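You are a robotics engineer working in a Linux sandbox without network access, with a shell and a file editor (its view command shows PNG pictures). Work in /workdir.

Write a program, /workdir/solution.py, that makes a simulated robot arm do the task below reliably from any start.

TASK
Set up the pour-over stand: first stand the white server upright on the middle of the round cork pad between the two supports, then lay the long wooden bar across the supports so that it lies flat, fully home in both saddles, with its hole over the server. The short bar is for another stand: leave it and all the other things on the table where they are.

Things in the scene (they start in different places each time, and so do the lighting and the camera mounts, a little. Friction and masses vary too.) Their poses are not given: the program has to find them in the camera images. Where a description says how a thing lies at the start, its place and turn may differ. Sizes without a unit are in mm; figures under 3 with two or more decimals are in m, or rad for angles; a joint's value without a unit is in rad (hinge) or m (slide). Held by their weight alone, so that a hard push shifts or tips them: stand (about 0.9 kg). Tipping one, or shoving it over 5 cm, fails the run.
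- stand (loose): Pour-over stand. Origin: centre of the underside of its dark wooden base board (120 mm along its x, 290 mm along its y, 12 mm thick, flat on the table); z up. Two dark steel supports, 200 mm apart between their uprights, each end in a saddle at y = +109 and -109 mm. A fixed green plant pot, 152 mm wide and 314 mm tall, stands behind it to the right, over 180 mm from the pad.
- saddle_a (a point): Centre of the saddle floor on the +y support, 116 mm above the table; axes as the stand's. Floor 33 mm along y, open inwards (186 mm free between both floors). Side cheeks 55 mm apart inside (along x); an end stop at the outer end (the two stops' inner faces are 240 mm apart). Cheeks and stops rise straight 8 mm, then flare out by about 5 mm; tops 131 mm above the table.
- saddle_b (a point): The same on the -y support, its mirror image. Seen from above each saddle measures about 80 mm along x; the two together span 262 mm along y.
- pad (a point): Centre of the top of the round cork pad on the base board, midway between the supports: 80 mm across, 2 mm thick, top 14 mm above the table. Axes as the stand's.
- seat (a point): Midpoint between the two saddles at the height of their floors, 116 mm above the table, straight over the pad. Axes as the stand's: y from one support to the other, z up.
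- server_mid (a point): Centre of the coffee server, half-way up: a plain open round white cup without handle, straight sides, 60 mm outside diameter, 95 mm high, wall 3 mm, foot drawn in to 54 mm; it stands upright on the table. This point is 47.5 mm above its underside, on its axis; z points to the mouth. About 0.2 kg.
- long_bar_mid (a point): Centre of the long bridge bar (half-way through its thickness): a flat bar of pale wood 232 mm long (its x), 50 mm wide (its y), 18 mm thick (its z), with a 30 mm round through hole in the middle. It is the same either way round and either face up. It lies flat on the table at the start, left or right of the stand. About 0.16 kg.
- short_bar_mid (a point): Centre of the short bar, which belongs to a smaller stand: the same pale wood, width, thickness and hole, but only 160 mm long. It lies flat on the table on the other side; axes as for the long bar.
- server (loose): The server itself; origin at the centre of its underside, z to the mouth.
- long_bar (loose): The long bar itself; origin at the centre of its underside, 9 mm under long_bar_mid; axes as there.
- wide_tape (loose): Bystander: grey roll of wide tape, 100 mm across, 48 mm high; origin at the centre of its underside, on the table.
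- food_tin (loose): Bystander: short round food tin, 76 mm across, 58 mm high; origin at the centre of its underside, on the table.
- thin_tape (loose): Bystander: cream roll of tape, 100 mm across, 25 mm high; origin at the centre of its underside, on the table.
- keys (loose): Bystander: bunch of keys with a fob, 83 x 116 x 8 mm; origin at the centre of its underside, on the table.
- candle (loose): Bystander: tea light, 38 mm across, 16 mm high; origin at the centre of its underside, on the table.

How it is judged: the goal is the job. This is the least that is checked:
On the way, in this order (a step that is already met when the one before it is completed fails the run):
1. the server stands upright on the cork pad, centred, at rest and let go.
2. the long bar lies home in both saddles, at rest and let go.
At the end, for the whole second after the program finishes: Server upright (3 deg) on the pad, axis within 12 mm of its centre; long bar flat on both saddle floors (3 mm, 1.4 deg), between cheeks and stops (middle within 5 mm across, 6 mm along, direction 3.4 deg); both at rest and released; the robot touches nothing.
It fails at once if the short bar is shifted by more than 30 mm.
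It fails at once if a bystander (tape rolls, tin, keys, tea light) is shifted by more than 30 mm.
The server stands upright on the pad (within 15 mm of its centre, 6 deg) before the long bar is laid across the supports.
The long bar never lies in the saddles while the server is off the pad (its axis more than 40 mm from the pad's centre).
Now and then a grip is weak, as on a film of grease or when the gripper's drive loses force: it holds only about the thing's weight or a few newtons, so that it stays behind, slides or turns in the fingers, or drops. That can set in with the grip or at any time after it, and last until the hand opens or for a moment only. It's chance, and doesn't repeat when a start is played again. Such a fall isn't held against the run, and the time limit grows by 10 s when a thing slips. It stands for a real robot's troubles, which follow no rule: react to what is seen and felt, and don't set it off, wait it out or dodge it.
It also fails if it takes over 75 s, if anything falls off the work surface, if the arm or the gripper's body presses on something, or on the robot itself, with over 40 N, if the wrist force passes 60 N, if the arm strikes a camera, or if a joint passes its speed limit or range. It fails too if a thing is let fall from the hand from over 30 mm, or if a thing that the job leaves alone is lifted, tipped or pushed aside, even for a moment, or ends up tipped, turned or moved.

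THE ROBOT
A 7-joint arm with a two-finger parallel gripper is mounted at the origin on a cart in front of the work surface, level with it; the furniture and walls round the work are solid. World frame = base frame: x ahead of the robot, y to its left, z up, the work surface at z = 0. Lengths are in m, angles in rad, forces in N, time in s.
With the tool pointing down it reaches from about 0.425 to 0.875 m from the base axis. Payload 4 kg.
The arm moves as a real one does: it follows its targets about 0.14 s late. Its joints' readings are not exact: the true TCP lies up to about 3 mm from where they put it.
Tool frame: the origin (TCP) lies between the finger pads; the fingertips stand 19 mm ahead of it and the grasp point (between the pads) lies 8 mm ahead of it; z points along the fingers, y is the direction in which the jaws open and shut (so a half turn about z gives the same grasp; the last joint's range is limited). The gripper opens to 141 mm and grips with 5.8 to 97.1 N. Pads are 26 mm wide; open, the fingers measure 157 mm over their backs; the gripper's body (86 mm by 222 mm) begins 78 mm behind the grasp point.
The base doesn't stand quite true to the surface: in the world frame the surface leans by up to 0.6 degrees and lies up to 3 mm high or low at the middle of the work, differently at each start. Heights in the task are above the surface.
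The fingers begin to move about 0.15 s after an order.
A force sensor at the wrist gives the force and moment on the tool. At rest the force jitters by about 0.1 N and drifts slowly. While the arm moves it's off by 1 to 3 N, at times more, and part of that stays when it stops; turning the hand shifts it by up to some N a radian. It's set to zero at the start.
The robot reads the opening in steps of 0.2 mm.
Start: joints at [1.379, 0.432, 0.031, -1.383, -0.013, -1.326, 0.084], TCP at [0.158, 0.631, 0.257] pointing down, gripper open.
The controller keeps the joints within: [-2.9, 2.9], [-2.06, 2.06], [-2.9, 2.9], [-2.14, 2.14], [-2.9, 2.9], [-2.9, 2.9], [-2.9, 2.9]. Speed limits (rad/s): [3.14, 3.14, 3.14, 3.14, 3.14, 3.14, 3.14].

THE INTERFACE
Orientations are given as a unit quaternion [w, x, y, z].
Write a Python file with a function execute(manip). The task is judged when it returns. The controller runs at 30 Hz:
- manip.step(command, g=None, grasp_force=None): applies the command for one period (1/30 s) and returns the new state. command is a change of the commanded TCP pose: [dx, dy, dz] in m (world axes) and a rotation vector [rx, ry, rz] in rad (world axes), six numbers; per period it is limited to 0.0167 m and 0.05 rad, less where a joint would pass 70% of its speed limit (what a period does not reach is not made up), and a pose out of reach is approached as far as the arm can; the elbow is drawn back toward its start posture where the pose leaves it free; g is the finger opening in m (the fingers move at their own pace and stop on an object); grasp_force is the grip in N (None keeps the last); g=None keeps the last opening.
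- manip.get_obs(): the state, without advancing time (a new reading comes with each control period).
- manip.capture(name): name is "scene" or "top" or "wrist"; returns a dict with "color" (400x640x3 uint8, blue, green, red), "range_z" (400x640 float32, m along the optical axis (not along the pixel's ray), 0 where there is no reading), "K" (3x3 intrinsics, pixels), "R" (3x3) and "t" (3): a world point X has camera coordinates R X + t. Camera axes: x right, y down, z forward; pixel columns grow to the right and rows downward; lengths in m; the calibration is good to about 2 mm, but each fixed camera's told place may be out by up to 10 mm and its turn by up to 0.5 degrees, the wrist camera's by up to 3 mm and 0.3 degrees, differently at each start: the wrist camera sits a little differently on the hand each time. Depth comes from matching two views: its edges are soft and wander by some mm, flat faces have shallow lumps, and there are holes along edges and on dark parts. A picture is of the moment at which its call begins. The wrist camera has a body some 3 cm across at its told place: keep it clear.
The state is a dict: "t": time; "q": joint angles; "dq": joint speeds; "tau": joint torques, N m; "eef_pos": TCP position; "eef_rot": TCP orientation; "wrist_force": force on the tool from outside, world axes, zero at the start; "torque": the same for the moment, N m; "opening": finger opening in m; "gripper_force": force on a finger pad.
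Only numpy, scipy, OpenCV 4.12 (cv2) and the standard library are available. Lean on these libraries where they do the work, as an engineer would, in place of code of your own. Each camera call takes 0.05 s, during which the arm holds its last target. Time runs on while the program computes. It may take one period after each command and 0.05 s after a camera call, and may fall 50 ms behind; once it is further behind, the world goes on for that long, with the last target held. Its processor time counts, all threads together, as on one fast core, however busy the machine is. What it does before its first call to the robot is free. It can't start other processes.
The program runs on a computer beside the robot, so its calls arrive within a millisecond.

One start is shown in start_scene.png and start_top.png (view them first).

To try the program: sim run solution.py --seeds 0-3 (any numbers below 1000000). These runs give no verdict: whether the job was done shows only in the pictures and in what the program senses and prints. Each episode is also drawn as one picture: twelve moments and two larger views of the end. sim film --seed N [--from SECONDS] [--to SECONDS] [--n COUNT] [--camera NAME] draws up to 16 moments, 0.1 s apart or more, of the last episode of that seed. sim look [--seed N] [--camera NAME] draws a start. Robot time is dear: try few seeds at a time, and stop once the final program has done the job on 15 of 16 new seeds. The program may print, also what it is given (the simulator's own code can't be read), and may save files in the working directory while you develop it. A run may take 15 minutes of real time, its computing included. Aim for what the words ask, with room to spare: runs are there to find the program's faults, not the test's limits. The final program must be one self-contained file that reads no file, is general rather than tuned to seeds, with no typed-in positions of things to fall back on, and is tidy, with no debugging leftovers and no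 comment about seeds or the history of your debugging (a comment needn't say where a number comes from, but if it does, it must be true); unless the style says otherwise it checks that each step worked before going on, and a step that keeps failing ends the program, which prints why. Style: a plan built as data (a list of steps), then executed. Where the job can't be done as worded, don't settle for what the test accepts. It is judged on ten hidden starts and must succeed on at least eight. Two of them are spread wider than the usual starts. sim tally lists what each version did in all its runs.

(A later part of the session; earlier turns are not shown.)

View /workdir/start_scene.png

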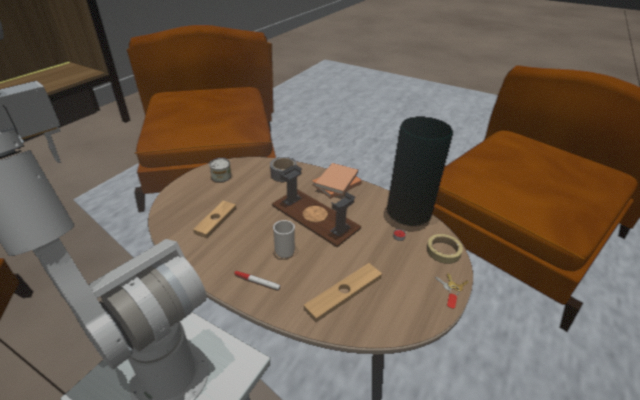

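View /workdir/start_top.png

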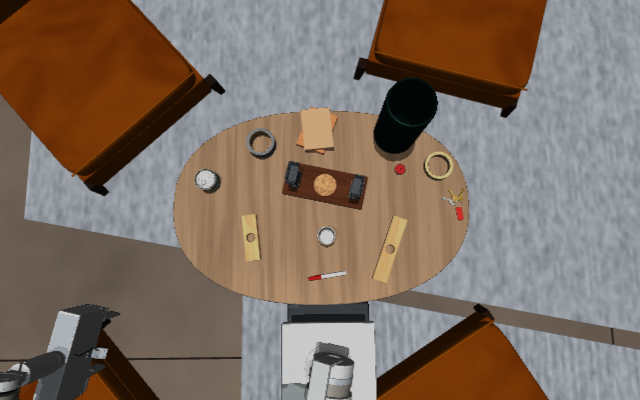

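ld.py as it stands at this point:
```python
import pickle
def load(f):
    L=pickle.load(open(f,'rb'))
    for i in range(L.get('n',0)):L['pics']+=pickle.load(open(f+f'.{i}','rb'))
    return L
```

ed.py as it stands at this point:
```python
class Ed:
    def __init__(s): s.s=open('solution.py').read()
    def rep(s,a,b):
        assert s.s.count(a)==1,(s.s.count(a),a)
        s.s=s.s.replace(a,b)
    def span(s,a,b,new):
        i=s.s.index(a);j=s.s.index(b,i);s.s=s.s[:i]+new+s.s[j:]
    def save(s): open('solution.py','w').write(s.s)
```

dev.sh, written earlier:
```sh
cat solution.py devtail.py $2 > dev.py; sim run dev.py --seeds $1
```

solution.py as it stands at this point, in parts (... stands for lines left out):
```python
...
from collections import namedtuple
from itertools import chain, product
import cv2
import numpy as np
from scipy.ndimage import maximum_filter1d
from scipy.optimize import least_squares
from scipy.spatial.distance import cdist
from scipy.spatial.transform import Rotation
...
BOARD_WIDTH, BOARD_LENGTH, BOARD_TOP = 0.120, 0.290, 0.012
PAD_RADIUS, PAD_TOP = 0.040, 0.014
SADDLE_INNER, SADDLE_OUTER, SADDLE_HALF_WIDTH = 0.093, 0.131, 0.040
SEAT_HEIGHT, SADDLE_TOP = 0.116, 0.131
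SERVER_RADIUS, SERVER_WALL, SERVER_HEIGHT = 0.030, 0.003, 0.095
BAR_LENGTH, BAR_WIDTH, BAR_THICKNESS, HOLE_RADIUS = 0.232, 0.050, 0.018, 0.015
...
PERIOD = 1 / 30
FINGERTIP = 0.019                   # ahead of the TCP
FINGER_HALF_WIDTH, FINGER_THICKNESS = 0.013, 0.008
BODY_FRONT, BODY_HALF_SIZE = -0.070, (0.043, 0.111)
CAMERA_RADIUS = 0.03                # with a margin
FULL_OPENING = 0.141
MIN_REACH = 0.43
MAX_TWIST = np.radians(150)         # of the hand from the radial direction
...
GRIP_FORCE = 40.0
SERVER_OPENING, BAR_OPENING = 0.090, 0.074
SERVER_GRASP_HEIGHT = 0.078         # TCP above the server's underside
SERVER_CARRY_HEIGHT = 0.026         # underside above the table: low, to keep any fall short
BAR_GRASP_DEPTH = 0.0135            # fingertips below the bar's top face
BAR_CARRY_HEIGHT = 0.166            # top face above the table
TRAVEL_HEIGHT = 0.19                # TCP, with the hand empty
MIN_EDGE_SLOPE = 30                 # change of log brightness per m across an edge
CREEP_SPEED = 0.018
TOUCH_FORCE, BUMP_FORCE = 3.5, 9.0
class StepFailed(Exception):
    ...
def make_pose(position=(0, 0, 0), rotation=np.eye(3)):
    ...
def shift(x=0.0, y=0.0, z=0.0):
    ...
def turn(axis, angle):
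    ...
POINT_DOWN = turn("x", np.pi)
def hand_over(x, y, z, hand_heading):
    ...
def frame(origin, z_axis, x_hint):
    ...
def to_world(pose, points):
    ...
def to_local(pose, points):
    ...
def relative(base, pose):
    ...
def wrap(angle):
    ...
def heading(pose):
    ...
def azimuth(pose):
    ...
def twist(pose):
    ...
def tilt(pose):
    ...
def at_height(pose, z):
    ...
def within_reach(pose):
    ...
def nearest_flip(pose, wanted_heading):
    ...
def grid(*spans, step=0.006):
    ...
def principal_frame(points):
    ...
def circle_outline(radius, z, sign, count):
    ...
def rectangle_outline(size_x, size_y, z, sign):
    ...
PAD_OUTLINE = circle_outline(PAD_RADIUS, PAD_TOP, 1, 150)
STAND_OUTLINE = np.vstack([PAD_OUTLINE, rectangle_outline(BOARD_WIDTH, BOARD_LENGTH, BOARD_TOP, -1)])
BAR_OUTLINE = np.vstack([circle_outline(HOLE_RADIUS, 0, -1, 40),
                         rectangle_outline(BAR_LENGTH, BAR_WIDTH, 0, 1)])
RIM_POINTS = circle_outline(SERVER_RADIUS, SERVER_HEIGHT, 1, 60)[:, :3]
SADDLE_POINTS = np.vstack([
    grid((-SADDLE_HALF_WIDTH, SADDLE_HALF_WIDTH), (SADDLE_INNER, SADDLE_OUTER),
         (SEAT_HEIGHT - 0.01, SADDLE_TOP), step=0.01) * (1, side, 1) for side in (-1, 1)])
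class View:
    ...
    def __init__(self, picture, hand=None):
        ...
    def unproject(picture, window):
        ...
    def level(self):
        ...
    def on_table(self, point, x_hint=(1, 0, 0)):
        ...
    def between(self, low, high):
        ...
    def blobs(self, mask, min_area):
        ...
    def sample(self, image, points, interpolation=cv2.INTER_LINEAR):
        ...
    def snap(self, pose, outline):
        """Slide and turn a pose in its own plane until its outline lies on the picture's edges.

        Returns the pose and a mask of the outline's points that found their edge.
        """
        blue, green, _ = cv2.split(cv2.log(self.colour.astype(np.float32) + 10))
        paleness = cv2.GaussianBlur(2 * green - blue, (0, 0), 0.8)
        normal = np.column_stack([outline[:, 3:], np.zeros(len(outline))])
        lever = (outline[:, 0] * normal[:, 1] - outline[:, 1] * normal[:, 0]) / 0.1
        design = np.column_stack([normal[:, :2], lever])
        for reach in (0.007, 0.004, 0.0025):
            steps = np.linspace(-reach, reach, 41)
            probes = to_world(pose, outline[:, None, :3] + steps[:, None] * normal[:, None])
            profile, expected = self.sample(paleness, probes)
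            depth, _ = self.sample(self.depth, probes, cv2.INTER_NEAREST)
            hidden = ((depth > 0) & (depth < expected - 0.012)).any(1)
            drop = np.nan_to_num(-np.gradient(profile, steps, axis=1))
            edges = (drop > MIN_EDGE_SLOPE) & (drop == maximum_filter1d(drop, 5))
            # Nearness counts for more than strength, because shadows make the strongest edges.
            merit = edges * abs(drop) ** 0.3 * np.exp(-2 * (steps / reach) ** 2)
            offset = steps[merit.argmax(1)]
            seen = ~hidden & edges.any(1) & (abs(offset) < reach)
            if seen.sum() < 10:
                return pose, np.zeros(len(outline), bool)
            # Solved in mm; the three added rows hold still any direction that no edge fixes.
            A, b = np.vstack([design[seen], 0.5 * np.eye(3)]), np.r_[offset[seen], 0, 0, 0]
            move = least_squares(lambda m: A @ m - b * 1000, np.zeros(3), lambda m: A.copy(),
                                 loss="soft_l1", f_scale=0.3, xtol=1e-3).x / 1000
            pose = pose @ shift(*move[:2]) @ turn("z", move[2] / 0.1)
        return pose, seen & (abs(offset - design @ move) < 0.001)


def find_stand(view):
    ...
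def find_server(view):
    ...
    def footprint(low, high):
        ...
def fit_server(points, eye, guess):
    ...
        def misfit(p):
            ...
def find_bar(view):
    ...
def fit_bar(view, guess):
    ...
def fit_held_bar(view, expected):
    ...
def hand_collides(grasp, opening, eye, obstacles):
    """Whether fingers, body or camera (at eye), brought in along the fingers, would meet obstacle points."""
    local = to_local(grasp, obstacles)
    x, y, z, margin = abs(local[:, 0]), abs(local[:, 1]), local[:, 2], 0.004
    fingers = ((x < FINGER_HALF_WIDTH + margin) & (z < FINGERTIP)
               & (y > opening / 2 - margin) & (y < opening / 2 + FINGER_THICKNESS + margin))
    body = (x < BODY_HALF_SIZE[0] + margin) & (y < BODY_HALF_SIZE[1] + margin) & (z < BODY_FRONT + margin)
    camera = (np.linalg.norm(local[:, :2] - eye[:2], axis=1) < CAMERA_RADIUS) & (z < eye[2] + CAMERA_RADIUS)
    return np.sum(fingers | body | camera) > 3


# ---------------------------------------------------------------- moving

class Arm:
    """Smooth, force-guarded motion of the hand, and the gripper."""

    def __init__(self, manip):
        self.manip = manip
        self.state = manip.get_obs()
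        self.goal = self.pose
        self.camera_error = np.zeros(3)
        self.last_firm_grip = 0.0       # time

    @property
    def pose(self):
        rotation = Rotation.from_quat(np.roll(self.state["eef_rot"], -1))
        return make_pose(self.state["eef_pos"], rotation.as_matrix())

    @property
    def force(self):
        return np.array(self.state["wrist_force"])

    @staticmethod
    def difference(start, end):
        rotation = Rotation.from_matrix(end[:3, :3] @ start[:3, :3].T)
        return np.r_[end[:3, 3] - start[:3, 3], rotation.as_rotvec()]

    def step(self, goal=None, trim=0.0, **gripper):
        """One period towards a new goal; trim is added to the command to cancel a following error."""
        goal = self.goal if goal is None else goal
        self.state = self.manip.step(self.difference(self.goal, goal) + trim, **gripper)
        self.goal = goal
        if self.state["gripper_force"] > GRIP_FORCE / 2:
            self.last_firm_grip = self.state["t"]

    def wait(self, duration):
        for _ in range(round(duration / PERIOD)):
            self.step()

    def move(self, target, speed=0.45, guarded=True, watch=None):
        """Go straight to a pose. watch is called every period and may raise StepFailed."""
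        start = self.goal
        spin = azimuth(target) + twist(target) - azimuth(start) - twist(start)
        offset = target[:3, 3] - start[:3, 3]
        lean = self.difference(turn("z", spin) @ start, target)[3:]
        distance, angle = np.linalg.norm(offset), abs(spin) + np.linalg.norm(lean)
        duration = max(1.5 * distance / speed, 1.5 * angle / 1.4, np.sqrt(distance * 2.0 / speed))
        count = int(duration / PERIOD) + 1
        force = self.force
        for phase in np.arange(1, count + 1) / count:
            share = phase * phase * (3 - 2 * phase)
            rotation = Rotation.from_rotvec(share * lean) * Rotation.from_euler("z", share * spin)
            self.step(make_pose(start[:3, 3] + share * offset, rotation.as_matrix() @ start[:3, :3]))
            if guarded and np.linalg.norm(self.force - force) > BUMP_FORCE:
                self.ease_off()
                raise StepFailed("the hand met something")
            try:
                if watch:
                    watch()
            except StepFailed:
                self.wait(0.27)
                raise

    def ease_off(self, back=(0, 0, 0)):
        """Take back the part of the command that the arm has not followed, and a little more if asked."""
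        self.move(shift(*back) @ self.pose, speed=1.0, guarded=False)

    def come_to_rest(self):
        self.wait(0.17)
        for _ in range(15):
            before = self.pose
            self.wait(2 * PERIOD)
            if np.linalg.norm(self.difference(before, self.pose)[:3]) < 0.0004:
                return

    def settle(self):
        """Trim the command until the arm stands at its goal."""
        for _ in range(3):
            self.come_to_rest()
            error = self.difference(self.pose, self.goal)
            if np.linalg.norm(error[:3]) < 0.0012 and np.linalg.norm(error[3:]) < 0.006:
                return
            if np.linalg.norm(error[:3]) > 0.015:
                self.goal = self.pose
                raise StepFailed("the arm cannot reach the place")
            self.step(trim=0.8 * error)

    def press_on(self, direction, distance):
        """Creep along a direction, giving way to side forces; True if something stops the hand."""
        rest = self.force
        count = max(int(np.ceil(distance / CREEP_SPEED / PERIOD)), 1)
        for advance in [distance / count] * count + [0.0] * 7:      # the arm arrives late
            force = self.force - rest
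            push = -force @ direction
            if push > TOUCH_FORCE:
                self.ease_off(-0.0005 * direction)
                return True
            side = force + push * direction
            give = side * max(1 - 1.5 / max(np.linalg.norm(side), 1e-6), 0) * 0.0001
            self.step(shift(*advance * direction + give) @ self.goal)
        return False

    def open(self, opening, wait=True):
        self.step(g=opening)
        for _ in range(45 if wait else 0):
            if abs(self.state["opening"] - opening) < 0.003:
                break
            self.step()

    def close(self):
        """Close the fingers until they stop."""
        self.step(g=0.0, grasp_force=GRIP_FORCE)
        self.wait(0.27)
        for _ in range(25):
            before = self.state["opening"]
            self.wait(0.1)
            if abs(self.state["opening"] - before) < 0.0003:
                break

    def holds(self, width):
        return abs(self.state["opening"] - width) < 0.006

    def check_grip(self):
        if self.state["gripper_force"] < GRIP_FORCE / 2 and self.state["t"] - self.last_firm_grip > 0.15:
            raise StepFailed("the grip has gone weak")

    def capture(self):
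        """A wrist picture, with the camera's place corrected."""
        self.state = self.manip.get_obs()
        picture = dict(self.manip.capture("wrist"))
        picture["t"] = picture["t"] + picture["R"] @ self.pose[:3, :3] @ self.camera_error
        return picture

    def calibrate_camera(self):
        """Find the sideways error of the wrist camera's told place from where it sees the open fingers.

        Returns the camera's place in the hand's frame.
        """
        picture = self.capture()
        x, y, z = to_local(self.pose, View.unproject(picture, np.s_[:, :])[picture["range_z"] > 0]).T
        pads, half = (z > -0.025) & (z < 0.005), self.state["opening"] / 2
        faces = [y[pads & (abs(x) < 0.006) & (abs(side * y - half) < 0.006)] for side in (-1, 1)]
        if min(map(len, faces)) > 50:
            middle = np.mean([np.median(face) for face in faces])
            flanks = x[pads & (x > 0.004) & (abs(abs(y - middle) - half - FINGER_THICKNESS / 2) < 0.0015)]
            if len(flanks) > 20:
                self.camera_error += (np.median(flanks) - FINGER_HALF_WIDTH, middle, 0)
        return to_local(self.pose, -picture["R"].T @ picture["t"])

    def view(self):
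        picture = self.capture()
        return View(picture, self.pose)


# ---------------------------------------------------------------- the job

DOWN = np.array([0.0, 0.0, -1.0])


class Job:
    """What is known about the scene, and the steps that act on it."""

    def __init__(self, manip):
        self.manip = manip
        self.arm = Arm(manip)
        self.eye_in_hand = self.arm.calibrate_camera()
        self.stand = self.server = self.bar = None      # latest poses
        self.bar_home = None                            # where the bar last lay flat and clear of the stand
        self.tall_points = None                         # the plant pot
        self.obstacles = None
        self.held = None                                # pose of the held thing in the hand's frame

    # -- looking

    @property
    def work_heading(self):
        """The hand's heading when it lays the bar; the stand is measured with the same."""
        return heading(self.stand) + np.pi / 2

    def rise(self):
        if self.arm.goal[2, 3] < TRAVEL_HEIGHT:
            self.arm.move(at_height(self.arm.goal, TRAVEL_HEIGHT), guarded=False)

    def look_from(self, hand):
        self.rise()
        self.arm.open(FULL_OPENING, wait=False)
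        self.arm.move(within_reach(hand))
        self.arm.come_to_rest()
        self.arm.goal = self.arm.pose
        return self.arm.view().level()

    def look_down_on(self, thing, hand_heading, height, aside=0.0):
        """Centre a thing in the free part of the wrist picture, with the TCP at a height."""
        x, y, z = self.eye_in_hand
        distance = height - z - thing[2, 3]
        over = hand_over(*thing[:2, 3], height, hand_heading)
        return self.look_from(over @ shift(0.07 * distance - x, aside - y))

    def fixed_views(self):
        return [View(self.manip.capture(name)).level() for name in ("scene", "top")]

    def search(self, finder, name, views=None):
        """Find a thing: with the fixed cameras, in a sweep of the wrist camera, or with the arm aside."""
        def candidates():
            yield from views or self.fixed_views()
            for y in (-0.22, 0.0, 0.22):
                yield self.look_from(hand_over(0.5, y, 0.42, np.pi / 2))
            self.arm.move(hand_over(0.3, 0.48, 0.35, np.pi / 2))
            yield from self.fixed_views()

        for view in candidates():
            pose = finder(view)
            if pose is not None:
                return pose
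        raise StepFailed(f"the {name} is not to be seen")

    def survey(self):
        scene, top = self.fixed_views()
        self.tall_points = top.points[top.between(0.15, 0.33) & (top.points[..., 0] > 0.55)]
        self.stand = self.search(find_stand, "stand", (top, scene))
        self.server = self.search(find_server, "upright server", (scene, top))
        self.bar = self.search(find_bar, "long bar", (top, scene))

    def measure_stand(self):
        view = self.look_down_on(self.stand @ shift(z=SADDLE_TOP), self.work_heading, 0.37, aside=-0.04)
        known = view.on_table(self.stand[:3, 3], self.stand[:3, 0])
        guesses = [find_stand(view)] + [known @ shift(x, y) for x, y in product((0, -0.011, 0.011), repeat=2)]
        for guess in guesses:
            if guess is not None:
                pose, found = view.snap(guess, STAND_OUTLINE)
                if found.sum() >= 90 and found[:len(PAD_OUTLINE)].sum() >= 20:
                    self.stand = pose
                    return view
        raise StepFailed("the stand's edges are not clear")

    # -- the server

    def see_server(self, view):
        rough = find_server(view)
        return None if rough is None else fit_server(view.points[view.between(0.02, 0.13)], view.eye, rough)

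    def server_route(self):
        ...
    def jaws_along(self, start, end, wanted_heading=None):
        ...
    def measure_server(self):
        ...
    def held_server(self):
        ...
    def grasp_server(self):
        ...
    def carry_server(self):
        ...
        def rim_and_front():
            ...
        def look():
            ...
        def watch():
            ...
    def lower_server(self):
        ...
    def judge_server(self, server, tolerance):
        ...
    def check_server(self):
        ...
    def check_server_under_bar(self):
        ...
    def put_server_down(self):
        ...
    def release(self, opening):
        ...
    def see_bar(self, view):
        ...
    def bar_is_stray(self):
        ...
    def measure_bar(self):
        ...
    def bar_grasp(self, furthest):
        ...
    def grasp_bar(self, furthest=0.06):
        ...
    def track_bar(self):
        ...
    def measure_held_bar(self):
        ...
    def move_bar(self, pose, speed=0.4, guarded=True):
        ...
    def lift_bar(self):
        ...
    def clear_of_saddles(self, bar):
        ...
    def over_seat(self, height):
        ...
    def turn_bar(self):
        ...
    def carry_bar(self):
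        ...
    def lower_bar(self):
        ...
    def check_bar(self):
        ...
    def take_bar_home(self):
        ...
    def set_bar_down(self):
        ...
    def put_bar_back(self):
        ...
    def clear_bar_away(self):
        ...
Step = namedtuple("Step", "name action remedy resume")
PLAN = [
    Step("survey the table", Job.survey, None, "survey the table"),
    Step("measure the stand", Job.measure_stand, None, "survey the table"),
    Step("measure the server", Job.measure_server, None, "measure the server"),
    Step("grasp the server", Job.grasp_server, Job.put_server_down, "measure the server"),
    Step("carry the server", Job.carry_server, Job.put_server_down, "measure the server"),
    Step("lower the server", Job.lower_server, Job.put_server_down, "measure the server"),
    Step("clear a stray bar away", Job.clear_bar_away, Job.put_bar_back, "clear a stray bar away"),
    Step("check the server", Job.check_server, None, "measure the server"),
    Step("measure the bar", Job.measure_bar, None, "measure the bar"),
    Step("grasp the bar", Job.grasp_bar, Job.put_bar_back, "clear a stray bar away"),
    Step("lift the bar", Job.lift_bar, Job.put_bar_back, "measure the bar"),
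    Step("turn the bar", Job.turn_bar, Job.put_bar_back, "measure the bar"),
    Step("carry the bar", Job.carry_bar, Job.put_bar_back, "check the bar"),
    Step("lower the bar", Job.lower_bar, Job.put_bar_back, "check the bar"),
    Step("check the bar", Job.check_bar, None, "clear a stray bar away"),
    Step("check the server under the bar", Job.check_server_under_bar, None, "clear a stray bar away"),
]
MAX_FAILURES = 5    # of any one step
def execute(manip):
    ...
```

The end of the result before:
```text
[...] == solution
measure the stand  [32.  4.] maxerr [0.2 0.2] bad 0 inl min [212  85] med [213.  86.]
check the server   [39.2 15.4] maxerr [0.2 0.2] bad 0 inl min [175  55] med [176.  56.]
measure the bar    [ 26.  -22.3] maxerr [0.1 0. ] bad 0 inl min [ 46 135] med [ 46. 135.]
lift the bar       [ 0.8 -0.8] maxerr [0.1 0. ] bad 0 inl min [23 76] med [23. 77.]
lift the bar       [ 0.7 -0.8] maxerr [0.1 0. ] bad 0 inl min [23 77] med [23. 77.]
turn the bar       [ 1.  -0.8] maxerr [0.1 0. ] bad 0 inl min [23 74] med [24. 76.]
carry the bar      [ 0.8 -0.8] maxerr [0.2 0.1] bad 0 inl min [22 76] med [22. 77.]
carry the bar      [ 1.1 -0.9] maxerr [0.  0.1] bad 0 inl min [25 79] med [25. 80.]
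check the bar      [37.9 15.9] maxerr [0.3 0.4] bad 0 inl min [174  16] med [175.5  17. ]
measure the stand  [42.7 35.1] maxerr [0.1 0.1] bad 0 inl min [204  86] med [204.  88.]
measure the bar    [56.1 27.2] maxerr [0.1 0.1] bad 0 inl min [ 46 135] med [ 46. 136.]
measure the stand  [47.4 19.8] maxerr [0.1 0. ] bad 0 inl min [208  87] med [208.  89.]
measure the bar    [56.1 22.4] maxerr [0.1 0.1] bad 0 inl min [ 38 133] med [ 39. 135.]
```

```bash
cd /workdir; cat > off5.py <<'E'
import sys,glob,pickle,importlib
sys.path.append('d')
from ld import load
import numpy as np
np.set_printoptions(precision=1,suppress=True,linewidth=200)
for mod in sys.argv[1:]:
  S=importlib.import_module(mod);print('==',mod);rng=np.random.default_rng(0)
  def hp(o): return S.make_pose(o['eef_pos'],S.Rotation.from_quat(np.roll(o['eef_rot'],-1)).as_matrix())
  pics=[p for f in sorted(glob.glob('d/r*.pkl')) for p in load(f)['pics']]
  for f in('d/p5420.pkl','d/p6240.pkl'):
    D=pickle.load(open(f,'rb'));pics+=[('wrist',D[k]['obs'],D[k],ev) for k,ev in(('st90','measure the stand'),('bar','measure the bar'))]
  for n,o,c,ev in pics:
    if n!='wrist':continue
    v=S.View(c,hp(o))
    if ev=='measure the bar': base=S.find_bar(v.level());O=S.BAR_OUTLINE
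    elif ev in('measure the stand','check the server','check the bar'):
        r=S.find_stand(v.level());base=last=r if r is not None else last;O=S.STAND_OUTLINE
    else: continue
    base=v.snap(base,O)[0];out=[]
    for A in (.006,.014):
      G=[];B=[]
      for k in range(40):
        p,f=v.snap(base@S.shift(*rng.uniform(-A,A,2))@S.turn('z',rng.uniform(-.015,.015)),O)
        (B if abs(S.relative(base,p)[:2,3]).max()>.0015 else G).append((f.sum(),f[:150].sum()) if O is S.STAND_OUTLINE else np.sum(abs(O[f,3:])>.7,0))
      out+=[f'| bad {len(B)}',np.max(B,0) if B else '','good min',np.min(G,0)]
    print(f'{ev:18}',*out)
E
python3 off5.py old solution
```

```text
== old
measure the stand  | bad 0  good min [234 126] | bad 7 [105  70] good min [183 128]
check the server   | bad 0  good min [188  76] | bad 12 [40 15] good min [156  61]
measure the bar    | bad 0  good min [ 42 131] | bad 14 [ 33 126] good min [21 81]
check the bar      | bad 0  good min [146  41] | bad 17 [114  24] good min [144  40]
measure the stand  | bad 0  good min [266 142] | bad 14 [141  64] good min [202 118]
measure the bar    | bad 0  good min [ 28 130] | bad 25 [ 14 126] good min [ 21 130]
measure the stand  | bad 0  good min [268 144] | bad 19 [147  65] good min [270 145]
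measure the bar    | bad 0  good min [ 31 131] | bad 16 [ 15 129] good min [  7 125]
== solution
measure the stand  | bad 0  good min [298 148] | bad 15 [288 143] good min [286 139]
check the server   | bad 0  good min [230  81] | bad 17 [227  79] good min [226  80]
measure the bar    | bad 0  good min [ 46 134] | bad 17 [ 45 135] good min [ 38 128]
check the bar      | bad 0  good min [188  40] | bad 19 [158  41] good min [184  39]
measure the stand  | bad 0  good min [291 148] | bad 21 [258 121] good min [266 126]
measure the bar    | bad 0  good min [ 46 134] | bad 26 [ 41 126] good min [ 37 134]
measure the stand  | bad 0  good min [295 149] | bad 22 [243 107] good min [253 114]
measure the bar    | bad 0  good min [ 38 133] | bad 18 [ 32 133] good min [ 23 129]
```

```bash
cd /workdir; python3 - <<'E'
from ed import Ed
e=Ed()
e.span("        for guess in guesses:","    # -- the server",'''        fits = [view.snap(guess, STAND_OUTLINE) for guess in guesses if guess is not None]
        pose, found = max(fits, key=lambda fit: fit[1].sum())
        if found.sum() < 100 or found[:len(PAD_OUTLINE)].sum() < 20:
            raise StepFailed("the stand's edges are not clear")
        self.stand = pose
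        return view

''')
e.rep("for reach in (0.007, 0.004, 0.0025):","for reach in (0.007, 0.006, 0.004, 0.0025):")
e.save()
E
python3 off4.py solution | cut -c1-90; python3 -m pyflakes solution.py 2>/dev/null; sim run solution.py --seeds 200-207
```

```text
== solution
measure the stand  [32.   3.9] maxerr [0.1 0.2] bad 0 inl min [212  85] med [213.  86.]
check the server   [39.1 15.3] maxerr [0.1 0.2] bad 0 inl min [175  55] med [176.  56.]
measure the bar    [ 26.  -22.2] maxerr [0.2 0.1] bad 0 inl min [ 46 135] med [ 46. 135.]
lift the bar       [ 0.8 -0.9] maxerr [0.1 0.1] bad 0 inl min [23 76] med [23. 77.]
lift the bar       [ 0.8 -0.8] maxerr [0.  0.1] bad 0 inl min [23 77] med [23. 77.]
turn the bar       [ 0.9 -0.9] maxerr [0.1 0.1] bad 0 inl min [23 74] med [24. 76.]
carry the bar      [ 0.9 -0.8] maxerr [0.1 0.1] bad 0 inl min [22 76] med [23. 77.]
carry the bar      [ 1.1 -0.9] maxerr [0.  0.1] bad 0 inl min [25 79] med [25. 80.]
check the bar      [38.  15.8] maxerr [0.1 0.3] bad 0 inl min [174  17] med [176.  17.]
measure the stand  [42.8 35.1] maxerr [0.  0.1] bad 0 inl min [204  87] med [205.  88.]
measure the bar    [56.1 27.2] maxerr [0.1 0. ] bad 0 inl min [ 46 135] med [ 46. 136.]
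measure the stand  [47.4 19.8] maxerr [0.1 0. ] bad 0 inl min [207  88] med [208.  89.]
measure the bar    [56.  22.4] maxerr [0.1 0.1] bad 0 inl min [ 38 134] med [ 39. 134.]
seed 200: ran (34.75 s, 0.27 s of it while the program computed)
  peaks (forces smoothed over 0.04 s; joint_speed as a share of its limit): {'wrist_N': 8.7, 'joint_speed': 0.42}
  printed:
    server: 1.1 mm from the pad's centre
    bar: 0.6 mm along, -1.2 mm across, higher end 0.4 mm over its seat
    server: 0.3 mm from the pad's centre
    Done after 33.4 s.
seed 201: ran (47.43 s, 0.27 s of it while the program computed)
  peaks (forces smoothed over 0.04 s; joint_speed as a share of its limit): {'wrist_N': 9.4, 'joint_speed': 0.36}
  printed:
    8.5 s: could not carry the server: the grip has gone weak
    server: 2.0 mm from the pad's centre
    27.1 s: could not lift the bar: the grip has gone weak
    bar: 1.0 mm along, -1.1 mm across, higher end 0.2 mm over its seat
    server: 3.2 mm from the pad's centre
    Done after 46.1 s.
seed 202: ran (38.38 s, 0.28 s of it while the program computed)
  peaks (forces smoothed over 0.04 s; joint_speed as a share of its limit): {'wrist_N': 7.23, 'joint_speed': 0.57}
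  printed:
    server: 2.1 mm from the pad's centre
    bar: 1.0 mm along, -1.5 mm across, higher end -0.5 mm over its seat
    server: 2.1 mm from the pad's centre
    Done after 37.0 s.
seed 203: ran (32.69 s, 0.29 s of it while the program computed)
  peaks (forces smoothed over 0.04 s; joint_speed as a share of its limit): {'wrist_N': 14.87, 'joint_speed': 0.52}
  printed:
    server: 1.5 mm from the pad's centre
    bar: 1.4 mm along, -0.2 mm across, higher end 0.2 mm over its seat
    server: 1.0 mm from the pad's centre
    Done after 31.3 s.
seed 204: ran (36.18 s, 0.27 s of it while the program computed)
  peaks (forces smoothed over 0.04 s; joint_speed as a share of its limit): {'wrist_N': 9.38, 'joint_speed': 0.44}
  printed:
    server: 0.4 mm from the pad's centre
    bar: 0.1 mm along, -0.0 mm across, higher end -0.1 mm over its seat
    server: 0.1 mm from the pad's centre
    Done after 34.8 s.
seed 205: ran (46.53 s, 0.28 s of it while the program computed)
  peaks (forces smoothed over 0.04 s; joint_speed as a share of its limit): {'wrist_N': 12.44, 'joint_speed': 0.45}
  printed:
    9.2 s: could not carry the server: the grip has gone weak
    server: 0.9 mm from the pad's centre
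    bar: 1.6 mm along, -1.0 mm across, higher end -0.1 mm over its seat
    server: 1.8 mm from the pad's centre
    Done after 45.2 s.
seed 206: ran (38.77 s, 0.27 s of it while the program computed)
  peaks (forces smoothed over 0.04 s; joint_speed as a share of its limit): {'wrist_N': 10.0, 'joint_speed': 0.6}
  printed:
    server: 1.2 mm from the pad's centre
    bar: -0.6 mm along, -0.1 mm across, higher end -0.1 mm over its seat
    server: 0.7 mm from the pad's centre
    Done after 37.4 s.
seed 207: ran (34.98 s, 0.26 s of it while the program computed)
  peaks (forces smoothed over 0.04 s; joint_speed as a share of its limit): {'wrist_N': 12.38, 'joint_speed': 0.59}
  printed:
    server: 2.5 mm from the pad's centre
    bar: 1.2 mm along, 0.3 mm across, higher end 0.1 mm over its seat
    server: 1.7 mm from the pad's centre
    Done after 33.6 s.
seed 200 drawn, picture: /workdir/pics/film_44_200.png
seed 201 drawn, picture: /workdir/pics/film_44_201.png
seed 202 drawn, picture: /workdir/pics/film_44_202.png
seed 203 drawn, picture: /workdir/pics/film_44_203.png
seed 204 drawn, picture: /workdir/pics/film_44_204.png
seed 205 drawn, picture: /workdir/pics/film_44_205.png
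seed 206 drawn, picture: /workdir/pics/film_44_206.png
seed 207 drawn, picture: /workdir/pics/film_44_207.png
8 run
```

```bash
cd /workdir; sim run solution.py --seeds 208-215 | grep -v drawn; python3 -c "
import cv2,numpy as np,glob
I=[cv2.imread(glob.glob(f'pics/film_*_{s}.png')[0]) for s in range(200,216)]
T=[np.hstack([cv2.resize(np.vstack([i[30:225,40:270],i[480:675,940:1170]]),(265,450)),i[675:,340:600]]) for i in I]
for k in (0,1):cv2.imwrite(f'd/m{k}.png',np.vstack([np.hstack(T[j:j+4]) for j in (8*k,8*k+4)]))"; sim tally solution.py | tail -12
```

View /workdir/d/m0.png

View /workdir/d/m1.png

```text
seed 208: ran (31.51 s, 0.26 s of it while the program computed)
  peaks (forces smoothed over 0.04 s; joint_speed as a share of its limit): {'wrist_N': 12.28, 'joint_speed': 0.35}
  printed:
    server: 2.8 mm from the pad's centre
    bar: 0.5 mm along, -0.3 mm across, higher end 0.3 mm over its seat
    server: 3.3 mm from the pad's centre
    Done after 30.2 s.
seed 209: ran (34.93 s, 0.28 s of it while the program computed)
  peaks (forces smoothed over 0.04 s; joint_speed as a share of its limit): {'wrist_N': 9.24, 'joint_speed': 0.4}
  printed:
    server: 2.0 mm from the pad's centre
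    bar: 3.9 mm along, 0.8 mm across, higher end -0.3 mm over its seat
    server: 1.2 mm from the pad's centre
    Done after 33.6 s.
seed 210: ran (42.29 s, 0.28 s of it while the program computed)
  peaks (forces smoothed over 0.04 s; joint_speed as a share of its limit): {'wrist_N': 7.45, 'joint_speed': 0.45}
  printed:
    server: 1.8 mm from the pad's centre
    bar: 0.8 mm along, -0.3 mm across, higher end -0.4 mm over its seat
    server: 1.0 mm from the pad's centre
    Done after 40.9 s.
seed 211: ran (31.95 s, 0.27 s of it while the program computed)
  peaks (forces smoothed over 0.04 s; joint_speed as a share of its limit): {'wrist_N': 12.95, 'joint_speed': 0.52}
  printed:
    server: 1.6 mm from the pad's centre
    bar: 0.1 mm along, -0.4 mm across, higher end 0.3 mm over its seat
    server: 2.4 mm from the pad's centre
    Done after 30.6 s.
seed 212: ran (41.37 s, 0.28 s of it while the program computed)
  peaks (forces smoothed over 0.04 s; joint_speed as a share of its limit): {'wrist_N': 9.07, 'joint_speed': 0.45}
  printed:
    server: 0.6 mm from the pad's centre
    bar: -2.5 mm along, 1.1 mm across, higher end -0.2 mm over its seat
    server: 1.1 mm from the pad's centre
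    Done after 40.0 s.
seed 213: ran (32.46 s, 0.26 s of it while the program computed)
  peaks (forces smoothed over 0.04 s; joint_speed as a share of its limit): {'wrist_N': 8.18, 'joint_speed': 0.61}
  printed:
    server: 3.0 mm from the pad's centre
    bar: 0.2 mm along, 0.7 mm across, higher end -0.2 mm over its seat
    server: 2.0 mm from the pad's centre
    Done after 31.1 s.
seed 214: ran (36.99 s, 0.26 s of it while the program computed)
  peaks (forces smoothed over 0.04 s; joint_speed as a share of its limit): {'wrist_N': 10.9, 'joint_speed': 0.37}
  printed:
    8.3 s: could not carry the server: the grip has gone weak
    server: 1.4 mm from the pad's centre
    bar: 0.7 mm along, -1.6 mm across, higher end 0.7 mm over its seat
    server: 1.8 mm from the pad's centre
    Done after 35.6 s.
seed 215: ran (40.86 s, 0.28 s of it while the program computed)
  peaks (forces smoothed over 0.04 s; joint_speed as a share of its limit): {'wrist_N': 8.44, 'joint_speed': 0.45}
  printed:
    server: 0.9 mm from the pad's centre
    bar: -0.4 mm along, -0.1 mm across, higher end 0.6 mm over its seat
    server: 2.2 mm from the pad's centre
    Done after 39.5 s.
8 run
version 1, probe.py: 1 runs, on seeds 0; peak wrist force 0 N, highest fall 0 mm, largest shift of a thing to be left alone 0 mm
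version 2, probe.py: 2 runs, on seeds 6,11; peak wrist force 4 N, highest fall 0 mm, largest shift of a thing to be left alone 0 mm
version 3, dev.py: 1 runs, on seeds 11; peak wrist force 15 N, highest fall 0 mm, largest shift of a thing to be left alone 0 mm
version 4, dev.py: 6 runs, on seeds 0-5; peak wrist force 31 N, highest fall 0 mm, largest shift of a thing to be left alone 0 mm
version 5, dev.py: 4 runs, on seeds 1,4-5,7; peak wrist force 12 N, highest fall 0 mm, largest shift of a thing to be left alone 0 mm
version 6, dev.py: 4 runs, on seeds 0,2-3,7; peak wrist force 60 N, highest fall 98 mm, largest shift of a thing to be left alone 0 mm
version 7, dev.py: 5 runs, on seeds 0,2-3,7-8; peak wrist force 17 N, highest fall 85 mm, largest shift of a thing to be left alone 0 mm
version 8, dev.py: 4 runs, on seeds 0,2,7,9; peak wrist force 23 N, highest fall 114 mm, largest shift of a thing to be left alone 0 mm
version 9, solution.py: 8 runs, on seeds 100-107; peak wrist force 15 N, highest fall 0 mm, largest shift of a thing to be left alone 0 mm
version 10, dev.py: 1 runs, on seeds 102; peak wrist force 10 N, highest fall 0 mm, largest shift of a thing to be left alone 0 mm
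version 11, solution.py as it stands: 16 runs, on seeds 200-215; peak wrist force 15 N, highest fall 1 mm, largest shift of a thing to be left alone 0 mm
```

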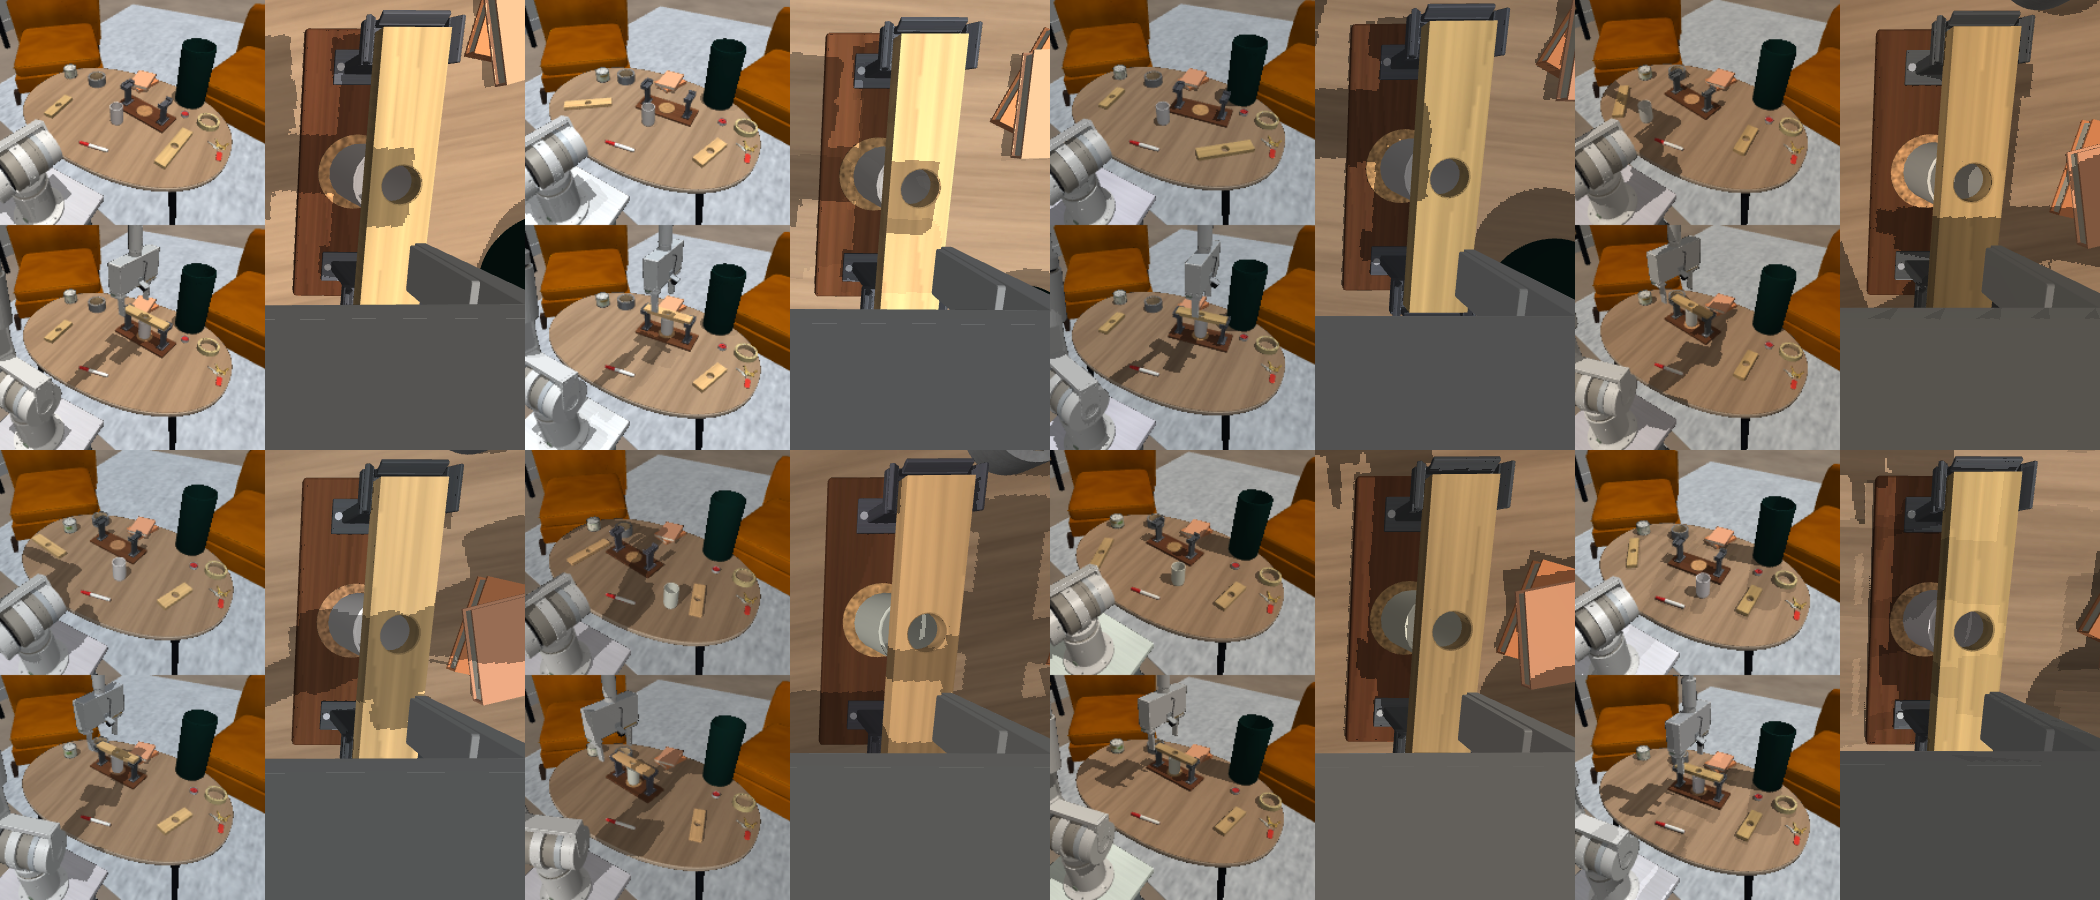

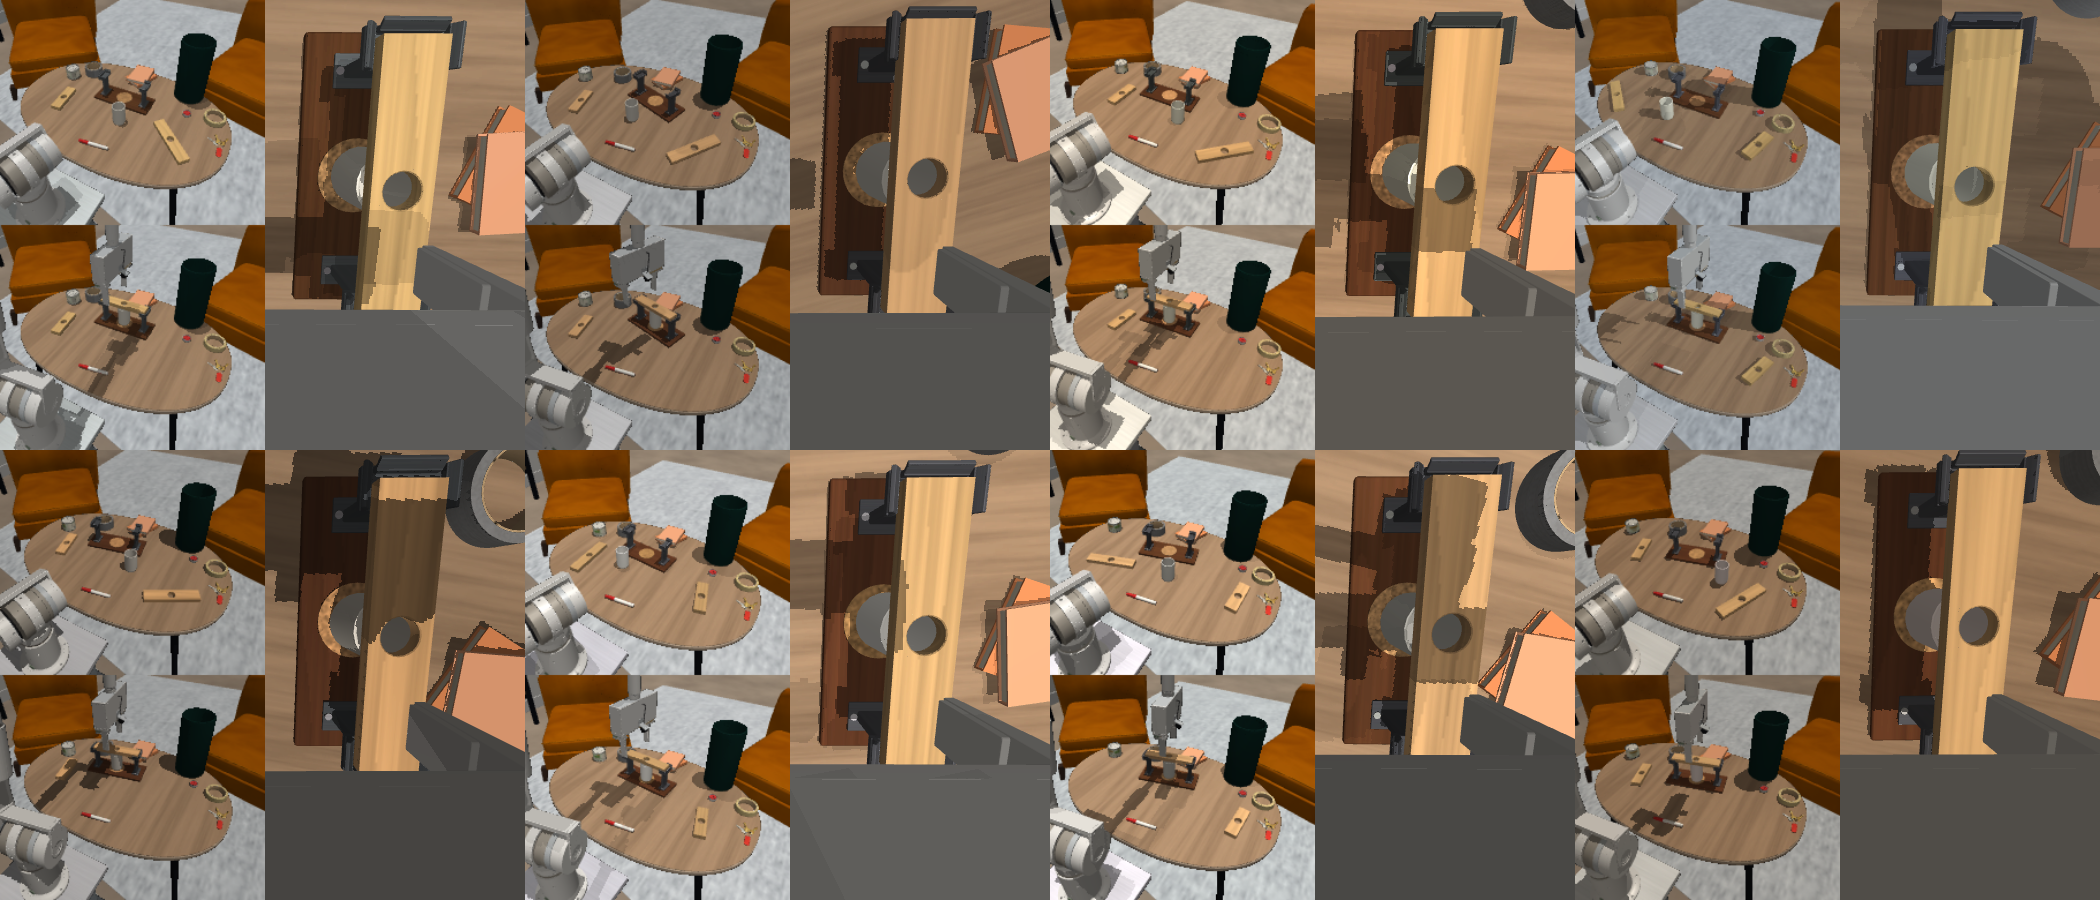

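```bash
cd /workdir; rm -rf d __pycache__ a.py dev.py dev.sh devtail.py ed.py inj.py ld.py lg.py off*.py pk.py probe.py v.py v2.py; grep -niE "seed|debug|pickle|open\(['\"f]" solution.py; ls; sim tally solution.py | tail -1
```

```text
588:        self.arm.open(FULL_OPENING, wait=False)
pics
solution.py
start_scene.png
start_top.png
version 11, solution.py as it stands: 16 runs, on seeds 200-215; peak wrist force 15 N, highest fall 1 mm, largest shift of a thing to be left alone 0 mm
```

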